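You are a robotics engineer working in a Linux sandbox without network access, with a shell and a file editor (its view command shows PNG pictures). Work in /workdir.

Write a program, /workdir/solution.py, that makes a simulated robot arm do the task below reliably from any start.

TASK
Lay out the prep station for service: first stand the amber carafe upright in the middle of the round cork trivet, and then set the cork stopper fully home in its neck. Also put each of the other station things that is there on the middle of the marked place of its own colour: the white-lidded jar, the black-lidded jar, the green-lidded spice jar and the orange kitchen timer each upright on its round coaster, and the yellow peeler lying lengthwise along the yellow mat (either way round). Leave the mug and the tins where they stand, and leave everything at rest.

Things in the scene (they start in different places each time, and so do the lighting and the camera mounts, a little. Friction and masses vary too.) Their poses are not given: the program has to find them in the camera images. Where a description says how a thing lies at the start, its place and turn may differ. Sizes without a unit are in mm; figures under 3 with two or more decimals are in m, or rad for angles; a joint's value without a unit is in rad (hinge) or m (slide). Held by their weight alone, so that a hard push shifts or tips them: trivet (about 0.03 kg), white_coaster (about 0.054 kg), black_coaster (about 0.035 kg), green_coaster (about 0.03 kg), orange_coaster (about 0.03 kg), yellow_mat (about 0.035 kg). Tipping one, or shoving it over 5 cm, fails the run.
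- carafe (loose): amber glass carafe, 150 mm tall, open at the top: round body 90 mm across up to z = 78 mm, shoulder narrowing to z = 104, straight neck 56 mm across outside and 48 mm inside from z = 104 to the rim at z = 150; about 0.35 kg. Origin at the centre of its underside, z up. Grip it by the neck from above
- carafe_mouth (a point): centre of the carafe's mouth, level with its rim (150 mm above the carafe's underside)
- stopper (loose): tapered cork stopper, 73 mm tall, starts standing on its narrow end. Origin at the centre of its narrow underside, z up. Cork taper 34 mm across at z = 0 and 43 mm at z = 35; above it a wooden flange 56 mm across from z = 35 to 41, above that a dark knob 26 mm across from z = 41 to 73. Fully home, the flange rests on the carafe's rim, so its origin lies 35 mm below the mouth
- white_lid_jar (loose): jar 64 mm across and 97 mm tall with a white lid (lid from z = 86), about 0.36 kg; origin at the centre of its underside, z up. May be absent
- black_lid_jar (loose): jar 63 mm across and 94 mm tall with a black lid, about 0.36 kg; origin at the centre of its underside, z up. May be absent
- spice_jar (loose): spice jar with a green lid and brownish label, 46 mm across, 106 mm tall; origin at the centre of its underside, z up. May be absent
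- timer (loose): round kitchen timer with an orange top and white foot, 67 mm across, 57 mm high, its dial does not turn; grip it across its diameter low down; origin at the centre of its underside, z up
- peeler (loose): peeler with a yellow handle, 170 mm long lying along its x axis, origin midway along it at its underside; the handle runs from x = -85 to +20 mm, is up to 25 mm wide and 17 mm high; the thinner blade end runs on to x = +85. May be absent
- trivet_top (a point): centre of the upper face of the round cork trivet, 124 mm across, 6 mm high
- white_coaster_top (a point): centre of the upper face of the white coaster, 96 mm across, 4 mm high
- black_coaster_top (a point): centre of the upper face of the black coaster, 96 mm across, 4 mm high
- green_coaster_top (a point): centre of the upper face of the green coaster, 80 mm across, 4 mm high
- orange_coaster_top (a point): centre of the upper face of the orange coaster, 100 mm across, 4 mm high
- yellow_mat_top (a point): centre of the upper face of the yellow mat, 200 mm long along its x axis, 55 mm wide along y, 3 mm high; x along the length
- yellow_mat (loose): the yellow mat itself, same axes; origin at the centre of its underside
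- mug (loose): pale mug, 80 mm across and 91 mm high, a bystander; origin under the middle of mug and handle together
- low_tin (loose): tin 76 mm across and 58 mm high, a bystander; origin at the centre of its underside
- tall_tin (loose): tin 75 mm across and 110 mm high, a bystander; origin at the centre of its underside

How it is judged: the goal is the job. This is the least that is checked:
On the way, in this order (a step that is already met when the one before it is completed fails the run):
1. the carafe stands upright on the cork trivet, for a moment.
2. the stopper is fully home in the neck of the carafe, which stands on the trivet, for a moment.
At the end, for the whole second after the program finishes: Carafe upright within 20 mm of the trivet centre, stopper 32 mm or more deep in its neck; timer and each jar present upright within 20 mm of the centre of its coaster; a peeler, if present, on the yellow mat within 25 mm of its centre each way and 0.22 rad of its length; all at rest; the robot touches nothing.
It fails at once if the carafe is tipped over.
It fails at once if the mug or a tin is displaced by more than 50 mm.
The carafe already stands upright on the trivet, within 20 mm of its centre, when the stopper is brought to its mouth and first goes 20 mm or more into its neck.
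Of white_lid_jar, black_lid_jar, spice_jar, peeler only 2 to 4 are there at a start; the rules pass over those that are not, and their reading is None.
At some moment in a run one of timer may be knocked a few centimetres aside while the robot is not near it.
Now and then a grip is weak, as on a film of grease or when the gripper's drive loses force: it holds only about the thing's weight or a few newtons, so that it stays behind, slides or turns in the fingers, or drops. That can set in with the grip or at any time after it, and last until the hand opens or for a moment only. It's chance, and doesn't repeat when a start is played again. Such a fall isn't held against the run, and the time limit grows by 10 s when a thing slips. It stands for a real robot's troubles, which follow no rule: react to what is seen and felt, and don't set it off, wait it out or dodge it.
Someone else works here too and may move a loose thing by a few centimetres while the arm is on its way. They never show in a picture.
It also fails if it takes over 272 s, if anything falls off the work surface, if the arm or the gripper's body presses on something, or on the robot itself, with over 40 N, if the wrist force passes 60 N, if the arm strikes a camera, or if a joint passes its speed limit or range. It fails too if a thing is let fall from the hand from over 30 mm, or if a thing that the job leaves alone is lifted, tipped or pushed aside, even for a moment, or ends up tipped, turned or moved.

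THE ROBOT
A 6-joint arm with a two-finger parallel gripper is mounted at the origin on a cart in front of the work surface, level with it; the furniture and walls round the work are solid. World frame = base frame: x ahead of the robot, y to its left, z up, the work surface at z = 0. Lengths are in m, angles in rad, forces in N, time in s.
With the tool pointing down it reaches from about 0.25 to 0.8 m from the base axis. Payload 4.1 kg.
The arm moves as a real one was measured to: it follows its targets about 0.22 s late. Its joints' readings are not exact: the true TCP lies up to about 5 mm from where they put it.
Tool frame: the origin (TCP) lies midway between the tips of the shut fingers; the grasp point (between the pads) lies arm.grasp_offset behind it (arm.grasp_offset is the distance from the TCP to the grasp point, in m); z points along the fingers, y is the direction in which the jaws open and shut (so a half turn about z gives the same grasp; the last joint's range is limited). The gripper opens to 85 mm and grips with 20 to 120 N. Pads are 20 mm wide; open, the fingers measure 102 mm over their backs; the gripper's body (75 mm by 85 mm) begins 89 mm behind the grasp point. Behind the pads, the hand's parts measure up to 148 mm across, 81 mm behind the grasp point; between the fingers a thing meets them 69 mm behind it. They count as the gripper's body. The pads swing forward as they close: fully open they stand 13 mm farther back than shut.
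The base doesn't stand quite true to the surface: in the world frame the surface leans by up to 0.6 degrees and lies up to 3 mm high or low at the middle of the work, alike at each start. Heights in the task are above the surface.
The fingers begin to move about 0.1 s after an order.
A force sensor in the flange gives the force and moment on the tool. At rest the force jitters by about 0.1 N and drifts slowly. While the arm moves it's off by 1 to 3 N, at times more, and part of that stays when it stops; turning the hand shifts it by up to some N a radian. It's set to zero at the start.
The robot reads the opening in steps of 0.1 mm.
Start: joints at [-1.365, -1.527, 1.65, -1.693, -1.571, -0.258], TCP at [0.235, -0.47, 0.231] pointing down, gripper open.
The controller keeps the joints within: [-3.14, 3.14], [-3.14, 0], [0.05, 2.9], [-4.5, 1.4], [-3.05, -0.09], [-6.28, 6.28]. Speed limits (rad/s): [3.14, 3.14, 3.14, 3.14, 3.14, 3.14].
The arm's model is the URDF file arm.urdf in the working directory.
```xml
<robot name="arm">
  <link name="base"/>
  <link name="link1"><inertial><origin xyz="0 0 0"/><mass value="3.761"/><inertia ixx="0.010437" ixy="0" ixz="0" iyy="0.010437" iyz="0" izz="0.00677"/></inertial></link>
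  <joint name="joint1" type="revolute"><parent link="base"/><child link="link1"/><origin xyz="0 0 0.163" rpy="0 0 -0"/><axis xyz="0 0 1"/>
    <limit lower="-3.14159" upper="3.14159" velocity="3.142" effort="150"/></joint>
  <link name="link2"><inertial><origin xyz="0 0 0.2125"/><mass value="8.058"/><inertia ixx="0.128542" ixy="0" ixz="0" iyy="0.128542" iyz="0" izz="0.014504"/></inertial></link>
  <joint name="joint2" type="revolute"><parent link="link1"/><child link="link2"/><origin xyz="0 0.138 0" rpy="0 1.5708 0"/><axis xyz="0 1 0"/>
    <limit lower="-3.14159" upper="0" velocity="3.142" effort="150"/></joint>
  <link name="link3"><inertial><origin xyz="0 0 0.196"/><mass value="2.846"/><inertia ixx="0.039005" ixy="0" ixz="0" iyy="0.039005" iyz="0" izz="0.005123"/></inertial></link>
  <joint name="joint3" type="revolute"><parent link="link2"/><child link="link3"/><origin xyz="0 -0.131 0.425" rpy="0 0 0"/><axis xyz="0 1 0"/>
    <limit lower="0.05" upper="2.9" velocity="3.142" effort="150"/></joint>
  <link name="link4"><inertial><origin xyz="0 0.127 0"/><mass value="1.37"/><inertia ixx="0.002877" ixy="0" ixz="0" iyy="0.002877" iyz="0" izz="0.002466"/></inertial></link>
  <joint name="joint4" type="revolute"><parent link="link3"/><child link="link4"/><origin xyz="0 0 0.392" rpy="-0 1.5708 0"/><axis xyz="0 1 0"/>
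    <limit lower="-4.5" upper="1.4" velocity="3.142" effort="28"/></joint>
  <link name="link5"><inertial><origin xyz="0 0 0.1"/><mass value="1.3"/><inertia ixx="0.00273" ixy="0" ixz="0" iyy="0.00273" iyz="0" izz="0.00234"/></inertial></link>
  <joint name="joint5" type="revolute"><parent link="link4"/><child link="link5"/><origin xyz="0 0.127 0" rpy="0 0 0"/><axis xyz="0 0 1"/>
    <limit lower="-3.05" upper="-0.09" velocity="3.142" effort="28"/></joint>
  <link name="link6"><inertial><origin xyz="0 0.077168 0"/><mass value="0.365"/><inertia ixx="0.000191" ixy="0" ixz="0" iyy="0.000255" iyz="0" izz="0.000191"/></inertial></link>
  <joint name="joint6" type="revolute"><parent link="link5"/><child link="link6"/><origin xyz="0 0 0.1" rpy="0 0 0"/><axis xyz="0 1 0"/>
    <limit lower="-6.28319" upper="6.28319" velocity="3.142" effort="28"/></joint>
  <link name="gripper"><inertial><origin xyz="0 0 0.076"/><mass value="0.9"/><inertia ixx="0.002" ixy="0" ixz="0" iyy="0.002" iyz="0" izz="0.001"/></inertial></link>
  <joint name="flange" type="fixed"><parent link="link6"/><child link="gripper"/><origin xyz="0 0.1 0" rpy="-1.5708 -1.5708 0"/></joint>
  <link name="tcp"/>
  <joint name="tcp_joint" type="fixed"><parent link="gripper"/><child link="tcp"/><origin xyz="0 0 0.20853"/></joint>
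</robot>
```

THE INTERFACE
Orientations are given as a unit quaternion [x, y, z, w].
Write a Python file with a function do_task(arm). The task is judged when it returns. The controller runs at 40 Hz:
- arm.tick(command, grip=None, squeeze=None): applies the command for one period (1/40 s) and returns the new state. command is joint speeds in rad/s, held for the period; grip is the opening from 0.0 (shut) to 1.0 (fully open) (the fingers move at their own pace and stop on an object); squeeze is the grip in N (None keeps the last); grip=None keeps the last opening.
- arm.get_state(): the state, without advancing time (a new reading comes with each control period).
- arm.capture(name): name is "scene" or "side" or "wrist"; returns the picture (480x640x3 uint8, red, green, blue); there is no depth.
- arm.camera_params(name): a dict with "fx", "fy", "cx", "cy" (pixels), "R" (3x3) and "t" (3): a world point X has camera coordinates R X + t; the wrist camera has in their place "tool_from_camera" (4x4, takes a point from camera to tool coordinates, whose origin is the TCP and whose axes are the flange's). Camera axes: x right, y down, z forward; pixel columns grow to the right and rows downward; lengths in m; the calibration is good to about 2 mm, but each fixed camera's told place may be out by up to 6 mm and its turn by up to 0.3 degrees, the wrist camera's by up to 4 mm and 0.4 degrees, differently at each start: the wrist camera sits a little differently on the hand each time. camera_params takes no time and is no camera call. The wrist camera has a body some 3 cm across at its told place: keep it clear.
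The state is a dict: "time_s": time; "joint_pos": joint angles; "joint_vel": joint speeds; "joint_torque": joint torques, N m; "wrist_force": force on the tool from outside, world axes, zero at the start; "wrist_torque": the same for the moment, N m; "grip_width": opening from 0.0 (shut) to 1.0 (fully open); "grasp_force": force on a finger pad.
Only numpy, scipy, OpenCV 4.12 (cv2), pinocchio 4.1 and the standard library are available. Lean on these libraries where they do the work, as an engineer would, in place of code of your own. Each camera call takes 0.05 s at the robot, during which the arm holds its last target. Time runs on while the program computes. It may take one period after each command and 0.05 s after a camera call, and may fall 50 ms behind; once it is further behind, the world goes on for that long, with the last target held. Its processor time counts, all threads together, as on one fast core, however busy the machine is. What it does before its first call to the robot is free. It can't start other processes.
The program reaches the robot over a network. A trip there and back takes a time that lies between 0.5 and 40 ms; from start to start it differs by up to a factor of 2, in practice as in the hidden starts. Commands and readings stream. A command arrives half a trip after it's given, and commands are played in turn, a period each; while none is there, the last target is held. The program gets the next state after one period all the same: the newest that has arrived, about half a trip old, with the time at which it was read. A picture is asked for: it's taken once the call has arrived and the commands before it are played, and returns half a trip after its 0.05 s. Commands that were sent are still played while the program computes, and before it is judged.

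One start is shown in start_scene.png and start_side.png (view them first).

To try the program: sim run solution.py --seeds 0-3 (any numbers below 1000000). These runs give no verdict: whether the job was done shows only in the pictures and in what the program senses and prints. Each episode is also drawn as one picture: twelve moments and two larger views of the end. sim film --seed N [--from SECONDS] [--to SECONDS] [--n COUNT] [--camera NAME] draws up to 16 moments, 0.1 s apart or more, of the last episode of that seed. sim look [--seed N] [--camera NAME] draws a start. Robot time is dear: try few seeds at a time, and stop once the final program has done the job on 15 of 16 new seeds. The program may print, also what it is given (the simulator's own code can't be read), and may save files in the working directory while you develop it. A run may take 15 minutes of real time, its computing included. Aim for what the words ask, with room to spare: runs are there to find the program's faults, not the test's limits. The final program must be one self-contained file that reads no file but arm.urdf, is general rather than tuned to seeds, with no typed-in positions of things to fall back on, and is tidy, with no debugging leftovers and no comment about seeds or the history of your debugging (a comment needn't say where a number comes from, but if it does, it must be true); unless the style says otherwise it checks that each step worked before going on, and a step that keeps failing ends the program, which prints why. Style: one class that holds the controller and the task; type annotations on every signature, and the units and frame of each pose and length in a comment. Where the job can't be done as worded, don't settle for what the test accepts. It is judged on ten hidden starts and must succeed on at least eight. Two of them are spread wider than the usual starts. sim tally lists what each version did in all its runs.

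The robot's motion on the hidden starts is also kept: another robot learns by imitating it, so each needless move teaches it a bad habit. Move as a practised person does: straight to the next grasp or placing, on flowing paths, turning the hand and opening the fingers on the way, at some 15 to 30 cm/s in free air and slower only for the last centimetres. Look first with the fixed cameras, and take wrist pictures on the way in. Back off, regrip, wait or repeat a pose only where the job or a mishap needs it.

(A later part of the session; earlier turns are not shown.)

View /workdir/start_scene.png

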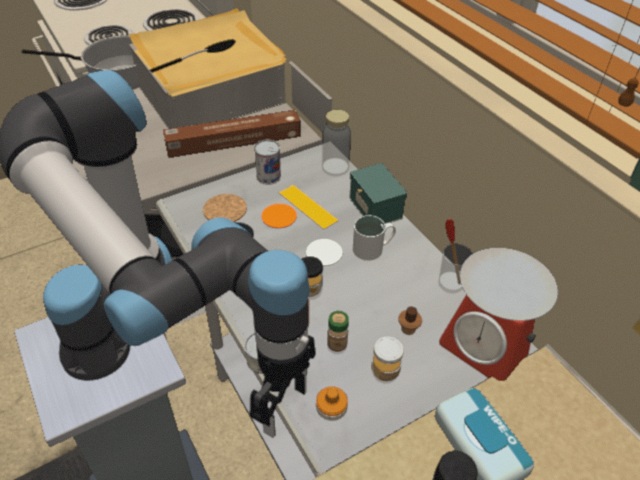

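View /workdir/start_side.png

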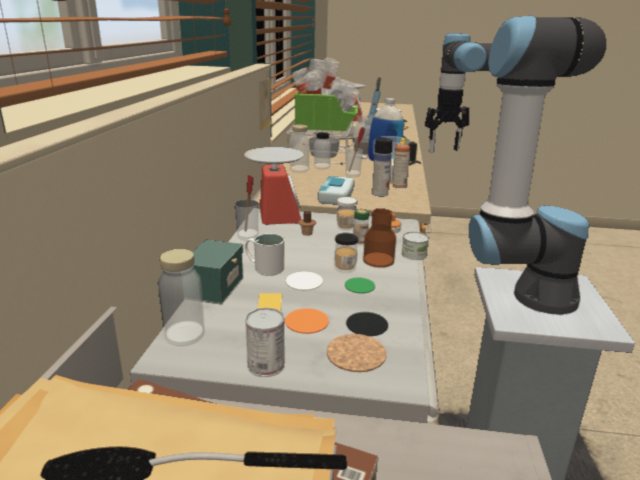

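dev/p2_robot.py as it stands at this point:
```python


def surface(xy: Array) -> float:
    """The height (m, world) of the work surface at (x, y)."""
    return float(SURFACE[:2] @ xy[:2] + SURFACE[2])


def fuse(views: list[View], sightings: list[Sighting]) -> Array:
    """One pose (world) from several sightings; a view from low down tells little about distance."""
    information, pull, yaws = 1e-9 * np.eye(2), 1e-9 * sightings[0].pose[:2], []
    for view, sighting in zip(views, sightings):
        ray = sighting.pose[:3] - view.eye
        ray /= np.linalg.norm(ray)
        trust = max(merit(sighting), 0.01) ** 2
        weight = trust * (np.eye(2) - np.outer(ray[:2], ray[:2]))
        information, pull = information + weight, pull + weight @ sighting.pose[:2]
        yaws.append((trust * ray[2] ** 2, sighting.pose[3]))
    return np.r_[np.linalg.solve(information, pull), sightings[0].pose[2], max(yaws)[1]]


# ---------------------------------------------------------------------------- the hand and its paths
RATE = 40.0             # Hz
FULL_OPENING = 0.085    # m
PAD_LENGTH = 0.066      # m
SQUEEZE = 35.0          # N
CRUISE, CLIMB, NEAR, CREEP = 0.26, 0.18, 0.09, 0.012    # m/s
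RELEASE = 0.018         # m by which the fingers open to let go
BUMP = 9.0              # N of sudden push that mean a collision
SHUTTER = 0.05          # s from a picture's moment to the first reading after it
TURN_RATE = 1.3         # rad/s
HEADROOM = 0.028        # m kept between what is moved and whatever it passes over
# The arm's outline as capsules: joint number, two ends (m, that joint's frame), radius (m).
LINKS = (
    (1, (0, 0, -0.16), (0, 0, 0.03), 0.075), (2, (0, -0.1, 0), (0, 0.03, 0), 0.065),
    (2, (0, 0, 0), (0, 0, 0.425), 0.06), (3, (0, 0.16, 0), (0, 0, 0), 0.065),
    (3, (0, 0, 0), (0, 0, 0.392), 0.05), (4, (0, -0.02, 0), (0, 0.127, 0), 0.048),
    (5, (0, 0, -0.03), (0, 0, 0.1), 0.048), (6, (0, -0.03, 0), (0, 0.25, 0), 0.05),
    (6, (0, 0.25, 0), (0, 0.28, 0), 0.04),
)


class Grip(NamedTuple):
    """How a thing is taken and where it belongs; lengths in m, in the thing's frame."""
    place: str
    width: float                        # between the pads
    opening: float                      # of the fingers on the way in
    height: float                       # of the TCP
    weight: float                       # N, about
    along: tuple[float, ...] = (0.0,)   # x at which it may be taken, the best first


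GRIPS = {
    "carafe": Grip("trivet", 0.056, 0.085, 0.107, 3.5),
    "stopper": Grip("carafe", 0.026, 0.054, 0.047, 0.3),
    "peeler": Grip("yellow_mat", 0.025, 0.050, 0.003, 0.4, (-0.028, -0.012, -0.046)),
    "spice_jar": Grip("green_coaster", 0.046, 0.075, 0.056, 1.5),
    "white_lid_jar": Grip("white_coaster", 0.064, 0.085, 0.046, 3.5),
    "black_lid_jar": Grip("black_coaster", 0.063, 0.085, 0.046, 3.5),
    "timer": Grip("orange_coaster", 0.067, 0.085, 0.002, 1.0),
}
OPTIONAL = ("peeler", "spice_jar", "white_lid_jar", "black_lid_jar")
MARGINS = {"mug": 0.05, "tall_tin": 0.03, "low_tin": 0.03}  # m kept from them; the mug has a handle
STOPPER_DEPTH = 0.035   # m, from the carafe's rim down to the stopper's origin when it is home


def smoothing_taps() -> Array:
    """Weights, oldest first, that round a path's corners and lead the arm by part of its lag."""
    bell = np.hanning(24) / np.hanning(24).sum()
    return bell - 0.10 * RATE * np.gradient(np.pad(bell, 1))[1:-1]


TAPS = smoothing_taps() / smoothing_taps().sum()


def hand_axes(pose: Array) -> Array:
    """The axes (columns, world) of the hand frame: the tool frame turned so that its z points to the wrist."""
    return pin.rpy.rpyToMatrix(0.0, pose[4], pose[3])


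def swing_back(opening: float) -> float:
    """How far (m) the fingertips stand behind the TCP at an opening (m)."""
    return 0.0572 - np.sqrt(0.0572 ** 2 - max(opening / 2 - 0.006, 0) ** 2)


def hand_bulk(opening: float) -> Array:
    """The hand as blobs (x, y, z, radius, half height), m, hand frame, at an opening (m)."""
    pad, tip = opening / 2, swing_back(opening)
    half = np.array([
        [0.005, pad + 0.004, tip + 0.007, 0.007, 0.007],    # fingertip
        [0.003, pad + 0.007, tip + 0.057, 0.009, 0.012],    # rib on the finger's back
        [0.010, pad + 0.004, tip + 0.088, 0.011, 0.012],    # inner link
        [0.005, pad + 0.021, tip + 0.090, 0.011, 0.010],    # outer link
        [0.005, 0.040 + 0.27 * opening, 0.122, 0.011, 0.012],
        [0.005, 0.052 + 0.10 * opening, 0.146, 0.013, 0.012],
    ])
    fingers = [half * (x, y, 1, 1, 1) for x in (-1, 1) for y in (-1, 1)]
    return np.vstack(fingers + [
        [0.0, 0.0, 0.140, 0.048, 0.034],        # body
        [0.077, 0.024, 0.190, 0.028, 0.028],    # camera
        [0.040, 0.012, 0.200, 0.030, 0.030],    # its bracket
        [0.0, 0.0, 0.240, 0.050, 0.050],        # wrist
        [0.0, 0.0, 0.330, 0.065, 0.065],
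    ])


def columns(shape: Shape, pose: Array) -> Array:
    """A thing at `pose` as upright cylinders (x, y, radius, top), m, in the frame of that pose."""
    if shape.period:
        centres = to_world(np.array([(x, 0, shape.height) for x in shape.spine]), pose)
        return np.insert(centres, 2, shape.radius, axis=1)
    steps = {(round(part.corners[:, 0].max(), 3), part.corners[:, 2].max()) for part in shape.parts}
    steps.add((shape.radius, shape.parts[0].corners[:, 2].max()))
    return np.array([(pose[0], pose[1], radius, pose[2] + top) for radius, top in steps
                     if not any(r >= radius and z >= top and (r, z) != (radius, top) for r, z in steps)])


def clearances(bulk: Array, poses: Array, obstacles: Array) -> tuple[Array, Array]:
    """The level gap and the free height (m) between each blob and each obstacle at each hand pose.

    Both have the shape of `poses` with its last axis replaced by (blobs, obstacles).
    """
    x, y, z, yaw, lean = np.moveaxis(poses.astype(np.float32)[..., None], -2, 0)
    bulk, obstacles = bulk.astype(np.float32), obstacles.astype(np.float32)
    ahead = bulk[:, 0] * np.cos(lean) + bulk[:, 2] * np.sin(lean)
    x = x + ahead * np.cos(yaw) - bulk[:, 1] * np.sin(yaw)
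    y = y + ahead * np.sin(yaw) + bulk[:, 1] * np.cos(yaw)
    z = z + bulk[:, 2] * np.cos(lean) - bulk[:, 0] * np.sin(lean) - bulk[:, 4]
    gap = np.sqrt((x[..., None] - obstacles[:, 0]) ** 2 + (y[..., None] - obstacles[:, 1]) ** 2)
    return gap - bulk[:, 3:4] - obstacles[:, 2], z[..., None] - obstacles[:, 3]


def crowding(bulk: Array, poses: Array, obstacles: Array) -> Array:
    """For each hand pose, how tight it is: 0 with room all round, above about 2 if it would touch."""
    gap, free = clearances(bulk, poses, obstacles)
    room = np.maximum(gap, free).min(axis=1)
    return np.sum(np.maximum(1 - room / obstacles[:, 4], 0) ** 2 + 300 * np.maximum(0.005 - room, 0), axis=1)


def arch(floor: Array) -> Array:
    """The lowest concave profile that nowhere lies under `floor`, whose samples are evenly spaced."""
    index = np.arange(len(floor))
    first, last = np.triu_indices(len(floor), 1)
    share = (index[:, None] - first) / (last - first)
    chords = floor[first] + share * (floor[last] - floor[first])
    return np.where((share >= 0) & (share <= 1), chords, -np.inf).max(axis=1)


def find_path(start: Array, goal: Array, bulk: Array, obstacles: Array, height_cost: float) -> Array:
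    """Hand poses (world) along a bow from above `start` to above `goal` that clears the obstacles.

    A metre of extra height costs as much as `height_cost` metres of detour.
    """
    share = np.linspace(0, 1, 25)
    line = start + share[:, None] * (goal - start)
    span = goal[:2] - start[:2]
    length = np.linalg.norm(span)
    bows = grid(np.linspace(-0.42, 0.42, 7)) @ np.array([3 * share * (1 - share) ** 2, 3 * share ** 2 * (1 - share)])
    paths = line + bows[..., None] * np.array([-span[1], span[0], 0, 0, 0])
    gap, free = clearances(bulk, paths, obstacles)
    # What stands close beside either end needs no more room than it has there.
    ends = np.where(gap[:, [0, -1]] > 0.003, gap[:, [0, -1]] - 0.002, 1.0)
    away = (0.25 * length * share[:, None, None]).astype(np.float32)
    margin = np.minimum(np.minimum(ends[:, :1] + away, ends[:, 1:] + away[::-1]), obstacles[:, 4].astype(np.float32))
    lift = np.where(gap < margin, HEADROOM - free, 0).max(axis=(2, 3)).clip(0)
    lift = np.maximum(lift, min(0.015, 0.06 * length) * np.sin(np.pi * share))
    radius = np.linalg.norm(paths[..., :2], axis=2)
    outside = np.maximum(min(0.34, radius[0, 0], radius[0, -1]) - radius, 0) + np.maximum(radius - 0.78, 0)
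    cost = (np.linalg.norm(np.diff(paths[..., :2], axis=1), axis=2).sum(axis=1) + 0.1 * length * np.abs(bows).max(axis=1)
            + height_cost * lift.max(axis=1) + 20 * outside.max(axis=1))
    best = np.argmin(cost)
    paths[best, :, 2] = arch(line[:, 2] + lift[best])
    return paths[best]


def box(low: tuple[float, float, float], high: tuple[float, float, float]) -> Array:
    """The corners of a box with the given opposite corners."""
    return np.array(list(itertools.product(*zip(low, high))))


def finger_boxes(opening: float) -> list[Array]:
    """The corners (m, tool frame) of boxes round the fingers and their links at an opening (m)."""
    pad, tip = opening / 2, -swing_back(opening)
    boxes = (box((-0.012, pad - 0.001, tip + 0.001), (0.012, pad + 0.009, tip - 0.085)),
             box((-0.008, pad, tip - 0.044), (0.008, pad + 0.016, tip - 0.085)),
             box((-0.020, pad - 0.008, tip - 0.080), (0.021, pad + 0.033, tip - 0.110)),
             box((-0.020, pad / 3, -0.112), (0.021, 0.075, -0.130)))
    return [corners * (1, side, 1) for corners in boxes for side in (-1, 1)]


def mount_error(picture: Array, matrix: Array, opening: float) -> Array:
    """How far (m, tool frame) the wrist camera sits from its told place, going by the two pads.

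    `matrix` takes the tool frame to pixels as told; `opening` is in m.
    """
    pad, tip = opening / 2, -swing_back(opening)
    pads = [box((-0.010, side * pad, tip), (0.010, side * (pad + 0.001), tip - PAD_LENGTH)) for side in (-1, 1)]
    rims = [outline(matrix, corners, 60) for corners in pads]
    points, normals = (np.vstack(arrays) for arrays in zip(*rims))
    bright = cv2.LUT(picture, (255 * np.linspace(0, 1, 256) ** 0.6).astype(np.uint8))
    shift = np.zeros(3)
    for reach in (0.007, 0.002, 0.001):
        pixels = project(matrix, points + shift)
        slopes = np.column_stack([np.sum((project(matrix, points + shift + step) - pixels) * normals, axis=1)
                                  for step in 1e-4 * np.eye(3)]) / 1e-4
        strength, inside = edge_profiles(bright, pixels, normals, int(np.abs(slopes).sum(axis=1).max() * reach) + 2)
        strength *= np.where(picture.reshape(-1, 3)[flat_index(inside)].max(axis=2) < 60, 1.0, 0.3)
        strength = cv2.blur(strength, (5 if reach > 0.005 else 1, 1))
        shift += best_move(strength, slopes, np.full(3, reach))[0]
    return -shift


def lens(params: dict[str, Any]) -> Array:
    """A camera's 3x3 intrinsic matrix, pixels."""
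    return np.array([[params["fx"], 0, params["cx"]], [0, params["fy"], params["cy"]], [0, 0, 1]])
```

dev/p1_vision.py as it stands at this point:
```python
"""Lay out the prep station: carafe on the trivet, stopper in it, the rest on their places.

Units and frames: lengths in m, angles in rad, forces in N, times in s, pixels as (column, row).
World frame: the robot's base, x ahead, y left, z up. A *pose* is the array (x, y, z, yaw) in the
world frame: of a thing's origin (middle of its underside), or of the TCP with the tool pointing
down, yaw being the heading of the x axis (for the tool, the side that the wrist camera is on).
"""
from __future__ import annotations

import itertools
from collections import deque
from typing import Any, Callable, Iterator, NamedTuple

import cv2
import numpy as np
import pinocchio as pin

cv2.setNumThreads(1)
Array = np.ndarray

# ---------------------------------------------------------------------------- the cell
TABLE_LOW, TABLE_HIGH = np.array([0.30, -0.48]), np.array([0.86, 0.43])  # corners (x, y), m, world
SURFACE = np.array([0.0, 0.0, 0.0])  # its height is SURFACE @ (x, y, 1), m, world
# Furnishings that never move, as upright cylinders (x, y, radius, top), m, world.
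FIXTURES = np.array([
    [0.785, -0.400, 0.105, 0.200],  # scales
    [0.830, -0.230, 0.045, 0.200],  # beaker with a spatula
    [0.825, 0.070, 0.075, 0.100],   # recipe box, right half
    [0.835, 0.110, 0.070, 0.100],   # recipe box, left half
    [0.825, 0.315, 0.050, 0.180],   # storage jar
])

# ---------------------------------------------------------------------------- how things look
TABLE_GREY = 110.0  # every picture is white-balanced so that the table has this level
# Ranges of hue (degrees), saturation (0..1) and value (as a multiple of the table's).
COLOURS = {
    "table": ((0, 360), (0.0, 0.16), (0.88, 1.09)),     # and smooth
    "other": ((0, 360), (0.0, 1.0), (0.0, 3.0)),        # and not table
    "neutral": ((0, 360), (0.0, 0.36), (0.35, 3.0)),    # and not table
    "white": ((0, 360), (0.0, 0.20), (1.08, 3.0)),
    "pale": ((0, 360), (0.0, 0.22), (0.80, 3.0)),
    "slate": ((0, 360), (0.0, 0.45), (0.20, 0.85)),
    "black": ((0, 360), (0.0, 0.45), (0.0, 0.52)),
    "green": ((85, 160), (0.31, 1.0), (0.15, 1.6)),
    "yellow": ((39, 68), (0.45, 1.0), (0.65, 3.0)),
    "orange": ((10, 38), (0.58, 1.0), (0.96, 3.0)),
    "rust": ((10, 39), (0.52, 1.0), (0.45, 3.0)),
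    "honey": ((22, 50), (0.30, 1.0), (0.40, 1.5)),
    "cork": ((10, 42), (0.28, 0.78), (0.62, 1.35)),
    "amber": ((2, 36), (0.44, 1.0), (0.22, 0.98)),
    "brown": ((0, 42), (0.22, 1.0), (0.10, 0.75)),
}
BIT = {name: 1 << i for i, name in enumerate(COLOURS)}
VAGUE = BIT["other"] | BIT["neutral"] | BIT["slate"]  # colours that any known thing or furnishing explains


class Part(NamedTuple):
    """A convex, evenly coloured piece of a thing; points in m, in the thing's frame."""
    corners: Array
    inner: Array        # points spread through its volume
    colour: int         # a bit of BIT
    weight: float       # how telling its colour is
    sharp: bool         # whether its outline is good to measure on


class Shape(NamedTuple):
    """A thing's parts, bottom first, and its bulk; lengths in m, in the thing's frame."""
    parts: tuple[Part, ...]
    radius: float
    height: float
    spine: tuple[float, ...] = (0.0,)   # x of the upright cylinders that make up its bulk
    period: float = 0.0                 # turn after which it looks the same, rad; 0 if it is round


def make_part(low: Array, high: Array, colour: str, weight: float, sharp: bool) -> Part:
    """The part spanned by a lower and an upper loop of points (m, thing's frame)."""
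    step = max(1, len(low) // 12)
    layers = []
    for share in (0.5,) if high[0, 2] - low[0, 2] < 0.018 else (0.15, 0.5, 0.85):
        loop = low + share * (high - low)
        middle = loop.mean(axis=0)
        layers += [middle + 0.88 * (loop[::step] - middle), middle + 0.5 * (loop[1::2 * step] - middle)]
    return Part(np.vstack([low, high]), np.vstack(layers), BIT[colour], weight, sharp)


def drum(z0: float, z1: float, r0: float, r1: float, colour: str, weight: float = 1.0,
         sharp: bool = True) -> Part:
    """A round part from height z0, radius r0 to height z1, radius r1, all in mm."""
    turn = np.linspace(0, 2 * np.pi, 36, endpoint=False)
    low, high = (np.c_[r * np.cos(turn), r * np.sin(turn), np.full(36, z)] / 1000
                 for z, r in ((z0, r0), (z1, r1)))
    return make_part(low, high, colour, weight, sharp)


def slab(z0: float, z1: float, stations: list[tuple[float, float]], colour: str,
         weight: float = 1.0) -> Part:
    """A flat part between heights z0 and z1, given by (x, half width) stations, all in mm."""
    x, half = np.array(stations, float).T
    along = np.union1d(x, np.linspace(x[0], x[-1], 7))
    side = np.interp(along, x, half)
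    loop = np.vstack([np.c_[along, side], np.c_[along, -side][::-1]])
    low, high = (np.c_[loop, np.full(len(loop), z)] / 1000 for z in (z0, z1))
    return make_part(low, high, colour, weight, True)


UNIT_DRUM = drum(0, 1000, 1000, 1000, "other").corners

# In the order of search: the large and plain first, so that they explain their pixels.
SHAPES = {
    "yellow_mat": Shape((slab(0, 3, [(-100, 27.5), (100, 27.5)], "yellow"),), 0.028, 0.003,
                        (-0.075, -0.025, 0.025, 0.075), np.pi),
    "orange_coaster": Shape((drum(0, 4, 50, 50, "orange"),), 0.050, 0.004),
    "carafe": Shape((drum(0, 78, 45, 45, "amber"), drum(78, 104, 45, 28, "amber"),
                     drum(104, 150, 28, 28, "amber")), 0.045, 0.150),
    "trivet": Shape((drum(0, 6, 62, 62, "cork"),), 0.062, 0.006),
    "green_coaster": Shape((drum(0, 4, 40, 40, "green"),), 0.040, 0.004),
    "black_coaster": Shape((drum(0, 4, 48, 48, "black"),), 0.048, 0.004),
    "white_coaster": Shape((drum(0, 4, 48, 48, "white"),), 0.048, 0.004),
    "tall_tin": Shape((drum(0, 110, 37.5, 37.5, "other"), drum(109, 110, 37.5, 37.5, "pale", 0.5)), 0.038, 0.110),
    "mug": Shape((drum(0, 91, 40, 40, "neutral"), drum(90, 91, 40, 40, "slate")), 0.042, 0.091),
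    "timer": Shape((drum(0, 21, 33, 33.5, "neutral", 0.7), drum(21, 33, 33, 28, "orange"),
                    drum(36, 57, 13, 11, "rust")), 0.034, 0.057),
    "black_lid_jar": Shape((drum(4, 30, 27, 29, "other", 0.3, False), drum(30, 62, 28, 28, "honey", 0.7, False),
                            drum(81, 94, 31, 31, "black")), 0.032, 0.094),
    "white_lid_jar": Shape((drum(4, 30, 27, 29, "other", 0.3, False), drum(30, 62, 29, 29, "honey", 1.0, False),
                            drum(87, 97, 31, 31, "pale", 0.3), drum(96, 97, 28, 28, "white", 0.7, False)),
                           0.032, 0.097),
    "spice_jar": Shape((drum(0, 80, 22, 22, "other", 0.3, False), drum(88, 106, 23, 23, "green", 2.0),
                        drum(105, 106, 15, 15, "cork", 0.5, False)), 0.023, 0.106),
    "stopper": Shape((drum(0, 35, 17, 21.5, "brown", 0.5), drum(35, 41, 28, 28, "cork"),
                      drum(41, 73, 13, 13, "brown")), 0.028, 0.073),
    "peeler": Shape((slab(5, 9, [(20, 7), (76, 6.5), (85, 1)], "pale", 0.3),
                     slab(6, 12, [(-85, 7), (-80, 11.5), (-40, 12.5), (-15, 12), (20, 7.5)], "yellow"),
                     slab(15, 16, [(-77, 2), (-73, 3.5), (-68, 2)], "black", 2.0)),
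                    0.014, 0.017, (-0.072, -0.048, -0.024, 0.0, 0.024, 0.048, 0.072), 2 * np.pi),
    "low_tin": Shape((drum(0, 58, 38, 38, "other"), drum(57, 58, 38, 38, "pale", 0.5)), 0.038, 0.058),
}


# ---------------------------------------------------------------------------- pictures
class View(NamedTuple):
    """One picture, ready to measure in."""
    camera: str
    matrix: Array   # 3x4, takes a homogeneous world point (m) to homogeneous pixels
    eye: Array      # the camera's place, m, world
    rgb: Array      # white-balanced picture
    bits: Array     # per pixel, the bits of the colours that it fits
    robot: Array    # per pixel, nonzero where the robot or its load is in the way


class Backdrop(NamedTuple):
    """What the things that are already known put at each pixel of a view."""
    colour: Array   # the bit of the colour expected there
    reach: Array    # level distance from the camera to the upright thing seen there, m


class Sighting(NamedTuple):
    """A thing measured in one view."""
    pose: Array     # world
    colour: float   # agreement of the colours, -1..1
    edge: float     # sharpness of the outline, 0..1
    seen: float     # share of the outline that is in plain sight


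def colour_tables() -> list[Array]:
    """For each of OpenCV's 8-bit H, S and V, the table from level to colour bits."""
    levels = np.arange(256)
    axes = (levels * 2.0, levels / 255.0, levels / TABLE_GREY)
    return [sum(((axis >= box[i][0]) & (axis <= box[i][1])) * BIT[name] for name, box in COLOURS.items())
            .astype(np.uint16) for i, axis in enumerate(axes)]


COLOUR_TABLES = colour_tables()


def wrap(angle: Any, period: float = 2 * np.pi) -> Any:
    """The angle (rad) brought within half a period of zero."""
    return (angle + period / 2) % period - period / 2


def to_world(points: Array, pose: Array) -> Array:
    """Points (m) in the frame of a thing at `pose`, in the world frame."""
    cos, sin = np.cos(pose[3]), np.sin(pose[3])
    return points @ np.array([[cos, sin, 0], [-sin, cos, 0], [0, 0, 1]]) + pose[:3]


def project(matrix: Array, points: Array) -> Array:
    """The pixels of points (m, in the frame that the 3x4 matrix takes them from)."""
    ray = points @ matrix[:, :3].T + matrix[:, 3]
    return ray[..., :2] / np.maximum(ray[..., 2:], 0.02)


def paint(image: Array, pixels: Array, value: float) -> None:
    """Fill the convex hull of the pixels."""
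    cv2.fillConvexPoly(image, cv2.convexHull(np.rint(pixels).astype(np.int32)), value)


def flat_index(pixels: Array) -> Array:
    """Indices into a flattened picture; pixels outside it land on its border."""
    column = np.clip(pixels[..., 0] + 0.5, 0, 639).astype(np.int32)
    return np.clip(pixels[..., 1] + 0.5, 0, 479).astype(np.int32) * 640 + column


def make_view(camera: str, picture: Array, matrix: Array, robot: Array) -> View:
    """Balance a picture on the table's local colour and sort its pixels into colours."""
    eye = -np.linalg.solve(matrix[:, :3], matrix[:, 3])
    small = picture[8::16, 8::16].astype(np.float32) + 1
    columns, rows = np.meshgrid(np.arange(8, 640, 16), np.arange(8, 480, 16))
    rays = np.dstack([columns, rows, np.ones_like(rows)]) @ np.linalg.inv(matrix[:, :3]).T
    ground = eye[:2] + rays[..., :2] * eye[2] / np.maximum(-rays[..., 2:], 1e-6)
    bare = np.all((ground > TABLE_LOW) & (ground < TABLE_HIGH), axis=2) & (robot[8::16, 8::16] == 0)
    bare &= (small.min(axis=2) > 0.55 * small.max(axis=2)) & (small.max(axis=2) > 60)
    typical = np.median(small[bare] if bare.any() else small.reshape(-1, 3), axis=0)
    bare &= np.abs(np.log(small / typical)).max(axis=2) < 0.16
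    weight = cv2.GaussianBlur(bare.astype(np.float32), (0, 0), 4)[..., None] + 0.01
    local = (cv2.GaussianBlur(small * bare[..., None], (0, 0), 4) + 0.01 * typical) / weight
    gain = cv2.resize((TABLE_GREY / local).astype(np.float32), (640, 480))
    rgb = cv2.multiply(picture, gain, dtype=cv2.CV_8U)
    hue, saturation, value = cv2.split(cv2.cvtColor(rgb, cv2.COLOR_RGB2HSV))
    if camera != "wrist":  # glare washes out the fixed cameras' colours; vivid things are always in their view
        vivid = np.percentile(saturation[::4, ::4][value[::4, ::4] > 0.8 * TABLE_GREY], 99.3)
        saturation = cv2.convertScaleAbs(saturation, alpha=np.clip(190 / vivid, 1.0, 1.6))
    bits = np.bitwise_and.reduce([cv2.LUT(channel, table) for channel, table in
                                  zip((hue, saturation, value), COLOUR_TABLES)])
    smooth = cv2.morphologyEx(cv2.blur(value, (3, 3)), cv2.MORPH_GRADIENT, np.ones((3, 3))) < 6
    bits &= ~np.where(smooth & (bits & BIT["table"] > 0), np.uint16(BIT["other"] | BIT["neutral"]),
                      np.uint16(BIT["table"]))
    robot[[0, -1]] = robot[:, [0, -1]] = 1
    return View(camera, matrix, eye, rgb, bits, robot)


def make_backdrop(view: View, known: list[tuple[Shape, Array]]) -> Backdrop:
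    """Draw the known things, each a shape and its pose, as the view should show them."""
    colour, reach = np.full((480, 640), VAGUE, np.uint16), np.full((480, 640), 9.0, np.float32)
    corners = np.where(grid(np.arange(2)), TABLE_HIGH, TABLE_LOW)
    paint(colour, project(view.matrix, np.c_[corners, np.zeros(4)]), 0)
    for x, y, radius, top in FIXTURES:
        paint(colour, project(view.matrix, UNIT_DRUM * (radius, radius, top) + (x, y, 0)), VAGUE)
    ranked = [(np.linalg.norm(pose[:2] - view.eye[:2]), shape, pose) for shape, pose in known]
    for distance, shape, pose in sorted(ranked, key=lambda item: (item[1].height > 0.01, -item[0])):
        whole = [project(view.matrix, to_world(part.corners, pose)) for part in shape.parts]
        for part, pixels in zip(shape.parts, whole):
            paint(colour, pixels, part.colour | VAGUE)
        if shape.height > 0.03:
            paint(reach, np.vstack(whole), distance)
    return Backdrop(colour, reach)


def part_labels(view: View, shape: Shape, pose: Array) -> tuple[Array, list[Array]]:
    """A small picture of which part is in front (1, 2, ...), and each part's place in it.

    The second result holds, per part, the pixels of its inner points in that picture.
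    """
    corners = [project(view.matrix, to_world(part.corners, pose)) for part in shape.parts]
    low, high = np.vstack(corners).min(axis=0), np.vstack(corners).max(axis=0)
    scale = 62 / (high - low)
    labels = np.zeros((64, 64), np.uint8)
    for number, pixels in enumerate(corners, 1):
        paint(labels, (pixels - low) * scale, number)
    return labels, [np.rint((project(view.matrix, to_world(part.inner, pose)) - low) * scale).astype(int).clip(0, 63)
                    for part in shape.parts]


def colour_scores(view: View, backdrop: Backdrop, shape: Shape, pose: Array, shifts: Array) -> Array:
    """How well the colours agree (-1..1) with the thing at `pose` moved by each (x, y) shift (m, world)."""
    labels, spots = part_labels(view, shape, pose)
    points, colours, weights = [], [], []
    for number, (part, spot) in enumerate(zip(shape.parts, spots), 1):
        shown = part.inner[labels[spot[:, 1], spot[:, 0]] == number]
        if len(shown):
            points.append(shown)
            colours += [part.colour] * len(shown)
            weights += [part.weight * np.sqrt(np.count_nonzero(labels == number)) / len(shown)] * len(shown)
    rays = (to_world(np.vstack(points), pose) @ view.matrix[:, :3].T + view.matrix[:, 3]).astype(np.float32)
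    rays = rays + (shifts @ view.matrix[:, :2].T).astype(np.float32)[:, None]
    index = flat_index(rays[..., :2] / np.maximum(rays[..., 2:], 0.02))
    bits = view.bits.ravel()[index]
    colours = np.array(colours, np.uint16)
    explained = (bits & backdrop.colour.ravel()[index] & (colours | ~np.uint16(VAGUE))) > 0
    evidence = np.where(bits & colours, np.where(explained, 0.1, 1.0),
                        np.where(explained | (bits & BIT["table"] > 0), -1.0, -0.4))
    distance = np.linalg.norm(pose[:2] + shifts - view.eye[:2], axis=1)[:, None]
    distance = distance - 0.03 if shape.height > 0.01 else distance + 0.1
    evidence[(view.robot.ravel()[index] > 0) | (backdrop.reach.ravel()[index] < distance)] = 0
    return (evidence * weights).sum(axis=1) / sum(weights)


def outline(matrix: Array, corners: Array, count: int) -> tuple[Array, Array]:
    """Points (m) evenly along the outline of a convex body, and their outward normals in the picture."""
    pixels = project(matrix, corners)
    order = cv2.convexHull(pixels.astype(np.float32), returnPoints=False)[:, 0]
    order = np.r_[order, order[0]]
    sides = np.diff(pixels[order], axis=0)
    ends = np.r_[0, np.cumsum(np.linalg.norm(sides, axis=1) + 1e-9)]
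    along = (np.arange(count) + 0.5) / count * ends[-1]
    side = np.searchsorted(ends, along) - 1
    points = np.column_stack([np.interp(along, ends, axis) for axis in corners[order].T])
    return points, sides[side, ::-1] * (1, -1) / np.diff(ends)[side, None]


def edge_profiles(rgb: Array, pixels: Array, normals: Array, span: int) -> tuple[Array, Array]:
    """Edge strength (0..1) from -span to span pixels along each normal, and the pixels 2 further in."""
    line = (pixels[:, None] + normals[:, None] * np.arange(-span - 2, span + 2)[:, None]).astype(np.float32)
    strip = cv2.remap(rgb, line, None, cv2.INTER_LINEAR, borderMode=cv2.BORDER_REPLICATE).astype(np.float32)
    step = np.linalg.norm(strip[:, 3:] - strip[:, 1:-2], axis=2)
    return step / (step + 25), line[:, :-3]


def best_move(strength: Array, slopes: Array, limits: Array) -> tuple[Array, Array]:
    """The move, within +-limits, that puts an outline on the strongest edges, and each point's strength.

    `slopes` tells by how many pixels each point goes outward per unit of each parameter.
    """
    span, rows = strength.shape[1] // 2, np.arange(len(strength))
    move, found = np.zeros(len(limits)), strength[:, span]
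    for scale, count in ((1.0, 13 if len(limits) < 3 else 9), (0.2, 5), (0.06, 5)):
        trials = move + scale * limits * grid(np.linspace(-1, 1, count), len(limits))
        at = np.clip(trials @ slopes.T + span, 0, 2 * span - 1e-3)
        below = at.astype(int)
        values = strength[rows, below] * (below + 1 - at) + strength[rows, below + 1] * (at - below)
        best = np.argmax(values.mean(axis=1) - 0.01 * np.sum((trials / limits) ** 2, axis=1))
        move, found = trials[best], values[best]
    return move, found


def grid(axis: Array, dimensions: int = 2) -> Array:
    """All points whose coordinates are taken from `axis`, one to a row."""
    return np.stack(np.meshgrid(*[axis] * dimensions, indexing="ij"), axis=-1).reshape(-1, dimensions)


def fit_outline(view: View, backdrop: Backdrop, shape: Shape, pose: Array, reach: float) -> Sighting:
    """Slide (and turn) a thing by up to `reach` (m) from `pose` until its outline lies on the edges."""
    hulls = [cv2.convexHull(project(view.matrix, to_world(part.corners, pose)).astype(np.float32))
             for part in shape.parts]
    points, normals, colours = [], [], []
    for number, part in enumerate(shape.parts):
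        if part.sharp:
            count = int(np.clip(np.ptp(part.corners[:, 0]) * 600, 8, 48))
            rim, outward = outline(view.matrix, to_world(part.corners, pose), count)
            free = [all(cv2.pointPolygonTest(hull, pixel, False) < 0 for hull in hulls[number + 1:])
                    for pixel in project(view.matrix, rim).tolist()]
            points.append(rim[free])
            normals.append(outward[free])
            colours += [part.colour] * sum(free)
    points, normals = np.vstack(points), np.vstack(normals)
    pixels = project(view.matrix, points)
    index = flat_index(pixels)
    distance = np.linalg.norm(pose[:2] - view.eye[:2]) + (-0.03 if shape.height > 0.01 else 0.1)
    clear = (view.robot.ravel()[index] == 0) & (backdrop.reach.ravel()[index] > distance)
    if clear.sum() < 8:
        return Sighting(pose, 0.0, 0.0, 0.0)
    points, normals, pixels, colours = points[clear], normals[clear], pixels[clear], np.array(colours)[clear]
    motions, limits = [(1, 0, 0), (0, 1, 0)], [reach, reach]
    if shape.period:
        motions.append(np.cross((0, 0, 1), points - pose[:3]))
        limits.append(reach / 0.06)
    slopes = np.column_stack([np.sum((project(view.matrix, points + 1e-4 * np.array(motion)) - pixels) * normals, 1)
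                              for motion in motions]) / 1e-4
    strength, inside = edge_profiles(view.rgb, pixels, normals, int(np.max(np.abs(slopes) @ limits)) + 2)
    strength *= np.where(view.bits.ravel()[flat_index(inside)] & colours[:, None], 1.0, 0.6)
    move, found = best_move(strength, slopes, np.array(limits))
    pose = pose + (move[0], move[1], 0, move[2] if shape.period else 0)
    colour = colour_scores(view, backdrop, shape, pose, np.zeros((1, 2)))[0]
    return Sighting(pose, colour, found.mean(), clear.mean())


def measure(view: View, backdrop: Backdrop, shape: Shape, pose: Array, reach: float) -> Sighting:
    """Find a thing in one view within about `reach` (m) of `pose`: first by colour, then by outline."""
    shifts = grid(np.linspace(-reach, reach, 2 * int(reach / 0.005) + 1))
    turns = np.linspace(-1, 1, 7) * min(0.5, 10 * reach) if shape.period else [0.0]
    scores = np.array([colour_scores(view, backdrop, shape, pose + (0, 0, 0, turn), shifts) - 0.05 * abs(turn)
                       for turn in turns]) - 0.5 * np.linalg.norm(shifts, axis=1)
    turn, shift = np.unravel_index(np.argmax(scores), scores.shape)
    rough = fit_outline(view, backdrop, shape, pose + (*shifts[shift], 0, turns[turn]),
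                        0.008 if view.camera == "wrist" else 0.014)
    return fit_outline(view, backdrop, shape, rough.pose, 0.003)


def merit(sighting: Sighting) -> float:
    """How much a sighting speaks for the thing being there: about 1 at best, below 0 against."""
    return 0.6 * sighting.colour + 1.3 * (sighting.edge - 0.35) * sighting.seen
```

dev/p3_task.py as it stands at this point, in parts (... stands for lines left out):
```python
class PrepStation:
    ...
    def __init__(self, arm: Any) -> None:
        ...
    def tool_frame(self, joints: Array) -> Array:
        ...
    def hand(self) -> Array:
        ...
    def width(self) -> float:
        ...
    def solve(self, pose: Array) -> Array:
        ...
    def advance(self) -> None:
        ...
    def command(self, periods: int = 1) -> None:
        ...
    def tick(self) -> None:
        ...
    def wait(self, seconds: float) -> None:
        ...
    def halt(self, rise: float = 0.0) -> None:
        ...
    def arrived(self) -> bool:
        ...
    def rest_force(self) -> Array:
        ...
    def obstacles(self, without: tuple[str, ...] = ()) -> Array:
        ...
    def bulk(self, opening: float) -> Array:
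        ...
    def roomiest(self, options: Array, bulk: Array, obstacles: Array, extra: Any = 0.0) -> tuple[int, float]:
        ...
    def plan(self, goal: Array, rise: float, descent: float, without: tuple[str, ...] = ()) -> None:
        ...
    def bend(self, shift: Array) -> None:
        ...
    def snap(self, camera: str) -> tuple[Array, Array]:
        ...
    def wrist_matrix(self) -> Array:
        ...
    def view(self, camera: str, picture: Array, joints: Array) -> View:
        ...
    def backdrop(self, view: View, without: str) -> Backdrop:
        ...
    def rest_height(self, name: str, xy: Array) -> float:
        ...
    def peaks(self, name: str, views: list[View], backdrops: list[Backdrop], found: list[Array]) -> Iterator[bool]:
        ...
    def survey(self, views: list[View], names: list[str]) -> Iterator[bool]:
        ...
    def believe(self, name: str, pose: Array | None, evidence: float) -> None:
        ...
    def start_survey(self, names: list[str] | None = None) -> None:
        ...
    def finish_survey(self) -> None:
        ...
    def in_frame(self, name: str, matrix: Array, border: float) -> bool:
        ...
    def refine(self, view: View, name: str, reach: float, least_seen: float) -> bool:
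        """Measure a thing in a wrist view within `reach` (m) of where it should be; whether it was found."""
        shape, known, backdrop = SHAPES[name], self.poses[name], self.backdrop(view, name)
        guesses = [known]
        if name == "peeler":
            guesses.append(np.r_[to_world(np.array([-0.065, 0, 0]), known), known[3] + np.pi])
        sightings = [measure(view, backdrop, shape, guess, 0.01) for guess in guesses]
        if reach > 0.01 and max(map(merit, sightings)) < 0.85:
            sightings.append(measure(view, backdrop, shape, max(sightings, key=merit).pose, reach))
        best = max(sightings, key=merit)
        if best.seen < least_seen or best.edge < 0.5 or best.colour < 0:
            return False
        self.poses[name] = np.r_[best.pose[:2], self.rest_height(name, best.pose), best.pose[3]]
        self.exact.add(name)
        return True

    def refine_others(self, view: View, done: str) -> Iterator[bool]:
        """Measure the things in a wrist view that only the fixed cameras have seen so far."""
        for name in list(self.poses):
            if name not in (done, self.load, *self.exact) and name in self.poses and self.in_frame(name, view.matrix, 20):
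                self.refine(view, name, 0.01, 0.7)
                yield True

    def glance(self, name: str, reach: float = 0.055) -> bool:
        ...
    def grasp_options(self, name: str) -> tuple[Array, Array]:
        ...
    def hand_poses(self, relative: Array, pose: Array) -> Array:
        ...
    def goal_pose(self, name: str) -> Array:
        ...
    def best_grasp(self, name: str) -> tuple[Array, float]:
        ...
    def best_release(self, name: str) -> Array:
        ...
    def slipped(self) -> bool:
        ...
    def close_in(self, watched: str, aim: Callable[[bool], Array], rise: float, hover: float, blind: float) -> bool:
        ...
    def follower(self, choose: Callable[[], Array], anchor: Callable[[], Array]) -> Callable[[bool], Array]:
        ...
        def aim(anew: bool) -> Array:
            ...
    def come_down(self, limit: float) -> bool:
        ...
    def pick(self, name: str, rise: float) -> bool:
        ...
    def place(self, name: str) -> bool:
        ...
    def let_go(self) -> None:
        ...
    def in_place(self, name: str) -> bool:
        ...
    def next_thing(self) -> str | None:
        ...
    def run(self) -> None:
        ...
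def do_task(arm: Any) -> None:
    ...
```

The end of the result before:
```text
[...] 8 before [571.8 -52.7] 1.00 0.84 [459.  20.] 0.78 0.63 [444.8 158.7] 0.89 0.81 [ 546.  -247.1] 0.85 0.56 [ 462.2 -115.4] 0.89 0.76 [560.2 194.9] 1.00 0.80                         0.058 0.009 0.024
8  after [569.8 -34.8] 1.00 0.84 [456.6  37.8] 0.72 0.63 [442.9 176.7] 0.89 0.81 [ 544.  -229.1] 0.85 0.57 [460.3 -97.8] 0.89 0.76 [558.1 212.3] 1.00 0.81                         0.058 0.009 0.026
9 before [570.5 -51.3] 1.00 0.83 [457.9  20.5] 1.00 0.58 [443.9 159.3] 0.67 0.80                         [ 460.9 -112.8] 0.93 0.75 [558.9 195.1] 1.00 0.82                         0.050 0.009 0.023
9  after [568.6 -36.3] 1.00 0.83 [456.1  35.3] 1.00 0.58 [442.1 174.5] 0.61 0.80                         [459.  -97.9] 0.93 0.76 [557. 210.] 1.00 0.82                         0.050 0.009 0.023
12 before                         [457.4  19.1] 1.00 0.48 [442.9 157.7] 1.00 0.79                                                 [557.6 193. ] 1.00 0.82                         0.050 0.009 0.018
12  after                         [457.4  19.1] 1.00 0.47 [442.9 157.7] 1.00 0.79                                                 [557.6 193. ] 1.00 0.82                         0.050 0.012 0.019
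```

```bash
cd /workdir; sed -i 's/PAD_LENGTH = 0.066/PAD_LENGTH = 0.062/' dev/p2_robot.py
cat > dev/wrap.py <<'E'


import pickle as _pk, time as _tm, traceback as _tb
class _Rec:
    def __init__(s,arm): s.arm=arm; s.log=[]; s.pics=[]; s.grasp_offset=arm.grasp_offset; s.st=None; s.ev=[]
    def tick(s,c,grip=None,squeeze=None):
        st=s.arm.tick(c,grip=grip,squeeze=squeeze); p=s.st
        s.log.append((st,np.array(c),grip,p.carrot.copy(),p.load)); return st
    def get_state(s): return s.arm.get_state()
    def camera_params(s,n): return s.arm.camera_params(n)
    def capture(s,n):
        a=s.arm.get_state(); im=s.arm.capture(n); p=s.st
        s.pics.append(dict(cam=n,im=im,par=s.arm.camera_params(n),a=a,b=s.arm.get_state(),poses=dict(p.poses),load=p.load,load_pose=p.load_pose.copy(),mount=p.mount.copy(),aim={k:v.copy() for k,v in p.aim.items()},exact=set(p.exact))); return im
_print=print
def do_task(arm):
    global print
    np.set_printoptions(precision=1,suppress=True,linewidth=170)
    r=_Rec(arm); key='%08d'%(int(abs(arm.camera_params('scene')['t'][0])*1e8)); _print('KEY',key)
    print=lambda *a:_print('%.1f'%arm.get_state()['time_s'],*a)
    p=r.st=PrepStation(r)
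    try: p.run()
    except RuntimeError as e: print('Stopped:',e)
    except Exception: _print(_tb.format_exc())
    finally:
        print('END',{n:(p.poses[n]-p.goal_pose(n))[:2].__mul__(1000).round().tolist() for n in GRIPS if n in p.poses and GRIPS[n].place in p.poses})
        r.capture('scene'); r.capture('side')
        _pk.dump((r.log,r.pics),open(f'data/run_{key}.pkl','wb'))
E
cat > dev/go.sh <<'E'
cd /workdir; cat dev/p1_vision.py dev/p2_robot.py dev/p3_task.py > solution.py; cat solution.py dev/wrap.py > dev/logged.py
sim run ${2:-dev/logged.py} --seeds $1 | tee dev/last.txt
python - <<'P'
import re,os
for s,k in re.findall(r'seed (\d+):(?:(?!seed \d+:).)*?KEY (\d+)',open('dev/last.txt').read(),re.S):
    if os.path.exists(f'data/run_{k}.pkl'): os.rename(f'data/run_{k}.pkl',f'data/r{s}.pkl')
P
E
time bash dev/go.sh 0
```

```text
seed 0: ran (4.8 s, 0.73 s of it while the program computed)
  peaks (forces smoothed over 0.04 s; joint_speed as a share of its limit): {'wrist_N': 0.99, 'joint_speed': 0.16}
  printed:
    KEY 47830950
    1.0 0.3 carafe
    3.4 carafe: not where it was expected
    3.4 Stopped: pick
    3.4 END {'carafe': [136.0, -534.0], 'stopper': [132.0, 98.0], 'peeler': [22.0, -418.0], 'spice_jar': [19.0, -258.0], 'white_lid_jar': [-83.0, -443.0], 'black_lid_jar': [9.0, -340.0], 'timer': [-139.0, -484.0]}
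seed 0 drawn, picture: /workdir/pics/film_28_0.png
1 run

real	0m16.384s
user	0m0.074s
sys	0m0.037s
```

```bash
cd /workdir; cat > dev/lib.py <<'E'
import sys,pickle,time,os; os.chdir('/workdir')
exec(open('dev/p1_vision.py').read()+open('dev/p2_robot.py').read()+open('dev/p3_task.py').read())
np.set_printoptions(precision=1,suppress=True,linewidth=190)
class Fake:
    def __init__(s,p): s.p=p
    def get_state(s): return s.p['a']
    def camera_params(s,n): return s.p['par']
def station(p):
    st=PrepStation(Fake(p)); st.poses=dict(p['poses']); st.load=p['load']; st.load_pose=p['load_pose']; st.mount=p['mount']; st.aim=p['aim']; st.exact=set(p['exact'])
    return st,st.view(p['cam'],p['im'],p['a']['joint_pos'])
def load(s): return pickle.load(open(f'data/r{s}.pkl','rb'))
def draw(v,known,txt='',f=1):
    im=cv2.resize(np.clip(v.rgb*1.4,0,255).astype('u1'),None,fx=f,fy=f,interpolation=cv2.INTER_CUBIC)
    for n,p in known.items():
        for part in SHAPES[n].parts:
            px=(project(v.matrix,to_world(part.corners,p))+.5)*f-.5
            cv2.polylines(im,[cv2.convexHull(np.rint(px).astype('i4'))],True,(0,0,255),1)
    cs,_=cv2.findContours(cv2.resize(v.robot,None,fx=f,fy=f),cv2.RETR_LIST,cv2.CHAIN_APPROX_NONE); cv2.drawContours(im,cs,-1,(255,0,0))
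    cv2.putText(im,txt,(5,20),0,.6,(255,0,255),2)
    return im
def sheet(ims,path='pics/w.png',n=3):
    ims=ims+[ims[0]*0]*(-len(ims)%n)
    cv2.imwrite(path,np.vstack([np.hstack(ims[i:i+n]) for i in range(0,len(ims),n)])[...,::-1])
E
cat > dev/show.py <<'E'
exec(open('/workdir/dev/lib.py').read())
log,pics=load(sys.argv[1]); t0,t1=map(float,sys.argv[2:4]); cams=sys.argv[4] if len(sys.argv)>4 else 'wrist'
ims=[]
for i,p in enumerate(pics):
    if t0<=p['a']['time_s']<=t1 and p['cam'] in cams:
        st,v=station(p); ims.append(draw(v,{n:q for n,q in st.poses.items() if n!=st.load},'%d t=%.2f'%(i,p['a']['time_s'])))
        o=[]
        for n,q in st.poses.items():
            if n!=st.load and p['cam']=='wrist' and st.in_frame(n,v.matrix,30):
                s=measure(v,st.backdrop(v,n),SHAPES[n],q,.02); o.append('%s%s c%.2f e%.2f s%.2f'%(n[:9],(s.pose-q)[:2]*1000,s.colour,s.edge,s.seen))
        print(i,'%.2f'%p['a']['time_s'],st.hand()*1000,*o)
if len(ims)>12: ims=[ims[int(k)] for k in np.linspace(0,len(ims)-1,12)]
sheet(ims)
E
python dev/show.py 0 1 9
```

View /workdir/pics/w.png

```text
3 2.47 [  454.3  -301.5   209.1 -1065.6    -0.1] carafe[ -1.6 -19.1] c0.99 e0.44 s1.00 black_coa[  0.8 -11.6] c0.56 e0.82 s0.60 timer[ -4.7 -10.9] c0.83 e0.50 s1.00 white_lid[-3.4 -8.3] c0.83 e0.43 s1.00 peeler[-5.  -8.2] c0.73 e0.65 s0.76 low_tin[ -2.9 -20.8] c0.72 e0.54 s0.80
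4 2.89 [  527.3  -244.6   189.1 -1051.6     0. ] carafe[ -2.1 -18.4] c0.85 e0.48 s1.00 black_coa[  0.2 -11.1] c0.39 e0.84 s0.40 timer[ -4.8 -10.8] c0.95 e0.54 s0.95 stopper[ -1.1 -11.3] c1.00 e0.51 s1.00 peeler[-0.6  0.5] c0.74 e0.62 s1.00 low_tin[-0.2  1.8] c0.17 e0.64 s0.26
5 3.30 [  551.1  -225.6   163.1 -1047.2    -0.1] carafe[ -2.1 -18.4] c1.00 e0.42 s1.00 black_coa[ -0.3 -10.8] c0.17 e0.83 s0.27 timer[-0.8 -0.8] c0.92 e0.54 s0.98 stopper[ -2.2 -12.2] c1.00 e0.49 s1.00 peeler[-0.6  0.6] c0.74 e0.59 s1.00
```

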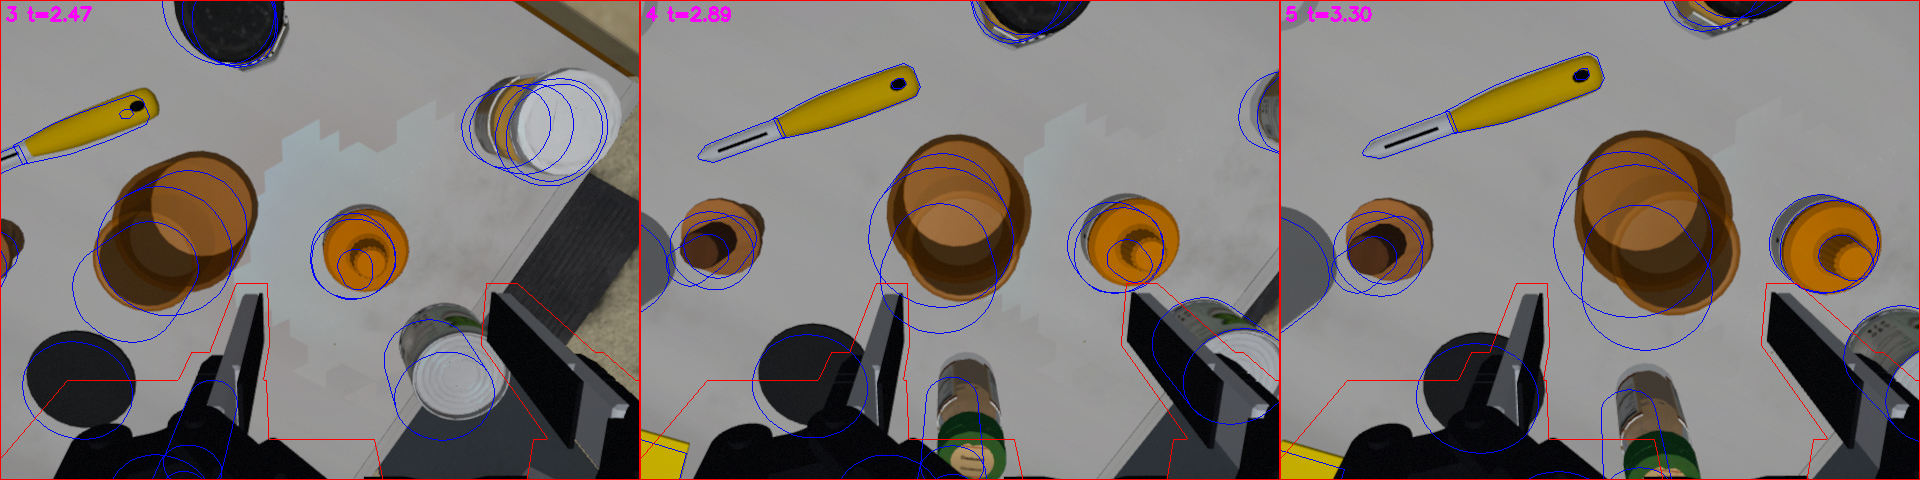

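```bash
cd /workdir; python - <<'E'
s=open('dev/p1_vision.py').read()
s=s.replace('''    motions, limits = [(1''','''    stride = 1.8 if view.camera == "wrist" else 1.0  # pixels; close up, the shapes' own errors show
    motions, limits = [(1''')
s=s.replace("for motion in motions]) / 1e-4","for motion in motions]) / (1e-4 * stride)").replace("edge_profiles(view.rgb, pixels, normals, int","edge_profiles(view.rgb, pixels, normals * stride, int")
s=s.replace("    return step / (step + 25), line","    return cv2.GaussianBlur(step / (step + 25), (3, 1), 0.5), line")
open('dev/p1_vision.py','w').write(s)
s=open('dev/p3_task.py').read()
s=s.replace("best.edge < 0.5","best.edge < 0.38").replace("self.refine(view, name, 0.01, 0.7)","self.refine(view, name, 0.025, 0.7)")
open('dev/p3_task.py','w').write(s)
E
python dev/show.py 0 1 9; time bash dev/go.sh 0
```

```text
3 2.47 [  454.3  -301.5   209.1 -1065.6    -0.1] carafe[ -1.9 -20.2] c0.99 e0.55 s1.00 black_coa[  0.8 -11.8] c0.56 e0.83 s0.60 timer[ -5. -10.] c0.89 e0.54 s1.00 white_lid[-3.7 -7.9] c0.91 e0.51 s1.00 peeler[-5.  -8.2] c0.72 e0.68 s0.76 low_tin[ -2.9 -20.2] c0.72 e0.57 s0.77
4 2.89 [  527.3  -244.6   189.1 -1051.6     0. ] carafe[ -1.9 -19.1] c0.82 e0.60 s1.00 black_coa[  0.2 -11.6] c0.39 e0.84 s0.40 timer[ -5. -10.] c0.95 e0.56 s0.94 stopper[ -1.9 -12.7] c1.00 e0.65 s1.00 peeler[-0.6  0.6] c0.76 e0.62 s1.00 low_tin[0.4 2.4] c0.16 e0.63 s0.27
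5 3.30 [  551.1  -225.6   163.1 -1047.2    -0.1] carafe[ -1.7 -18.9] c1.00 e0.57 s1.00 black_coa[ -0.3 -11.3] c0.22 e0.83 s0.27 timer[-1.1 -0.6] c0.88 e0.61 s0.96 stopper[ -2.1 -12.1] c1.00 e0.64 s1.00 peeler[-0.8  0.9] c0.73 e0.60 s1.00
seed 0: ran (7.52 s, 0.88 s of it while the program computed)
  peaks (forces smoothed over 0.04 s; joint_speed as a share of its limit): {'wrist_N': 8.26, 'joint_speed': 0.16}
  printed:
    KEY 47830950
    1.1 0.3 carafe
    6.1 Stopped: place
    6.1 END {'carafe': [134.0, -553.0], 'stopper': [133.0, 104.0], 'peeler': [22.0, -419.0], 'spice_jar': [19.0, -258.0], 'white_lid_jar': [-87.0, -451.0], 'black_lid_jar': [10.0, -340.0], 'timer': [-140.0, -484.0]}
seed 0 drawn, picture: /workdir/pics/film_29_0.png
1 run

real	0m18.852s
user	0m0.074s
sys	0m0.024s
```

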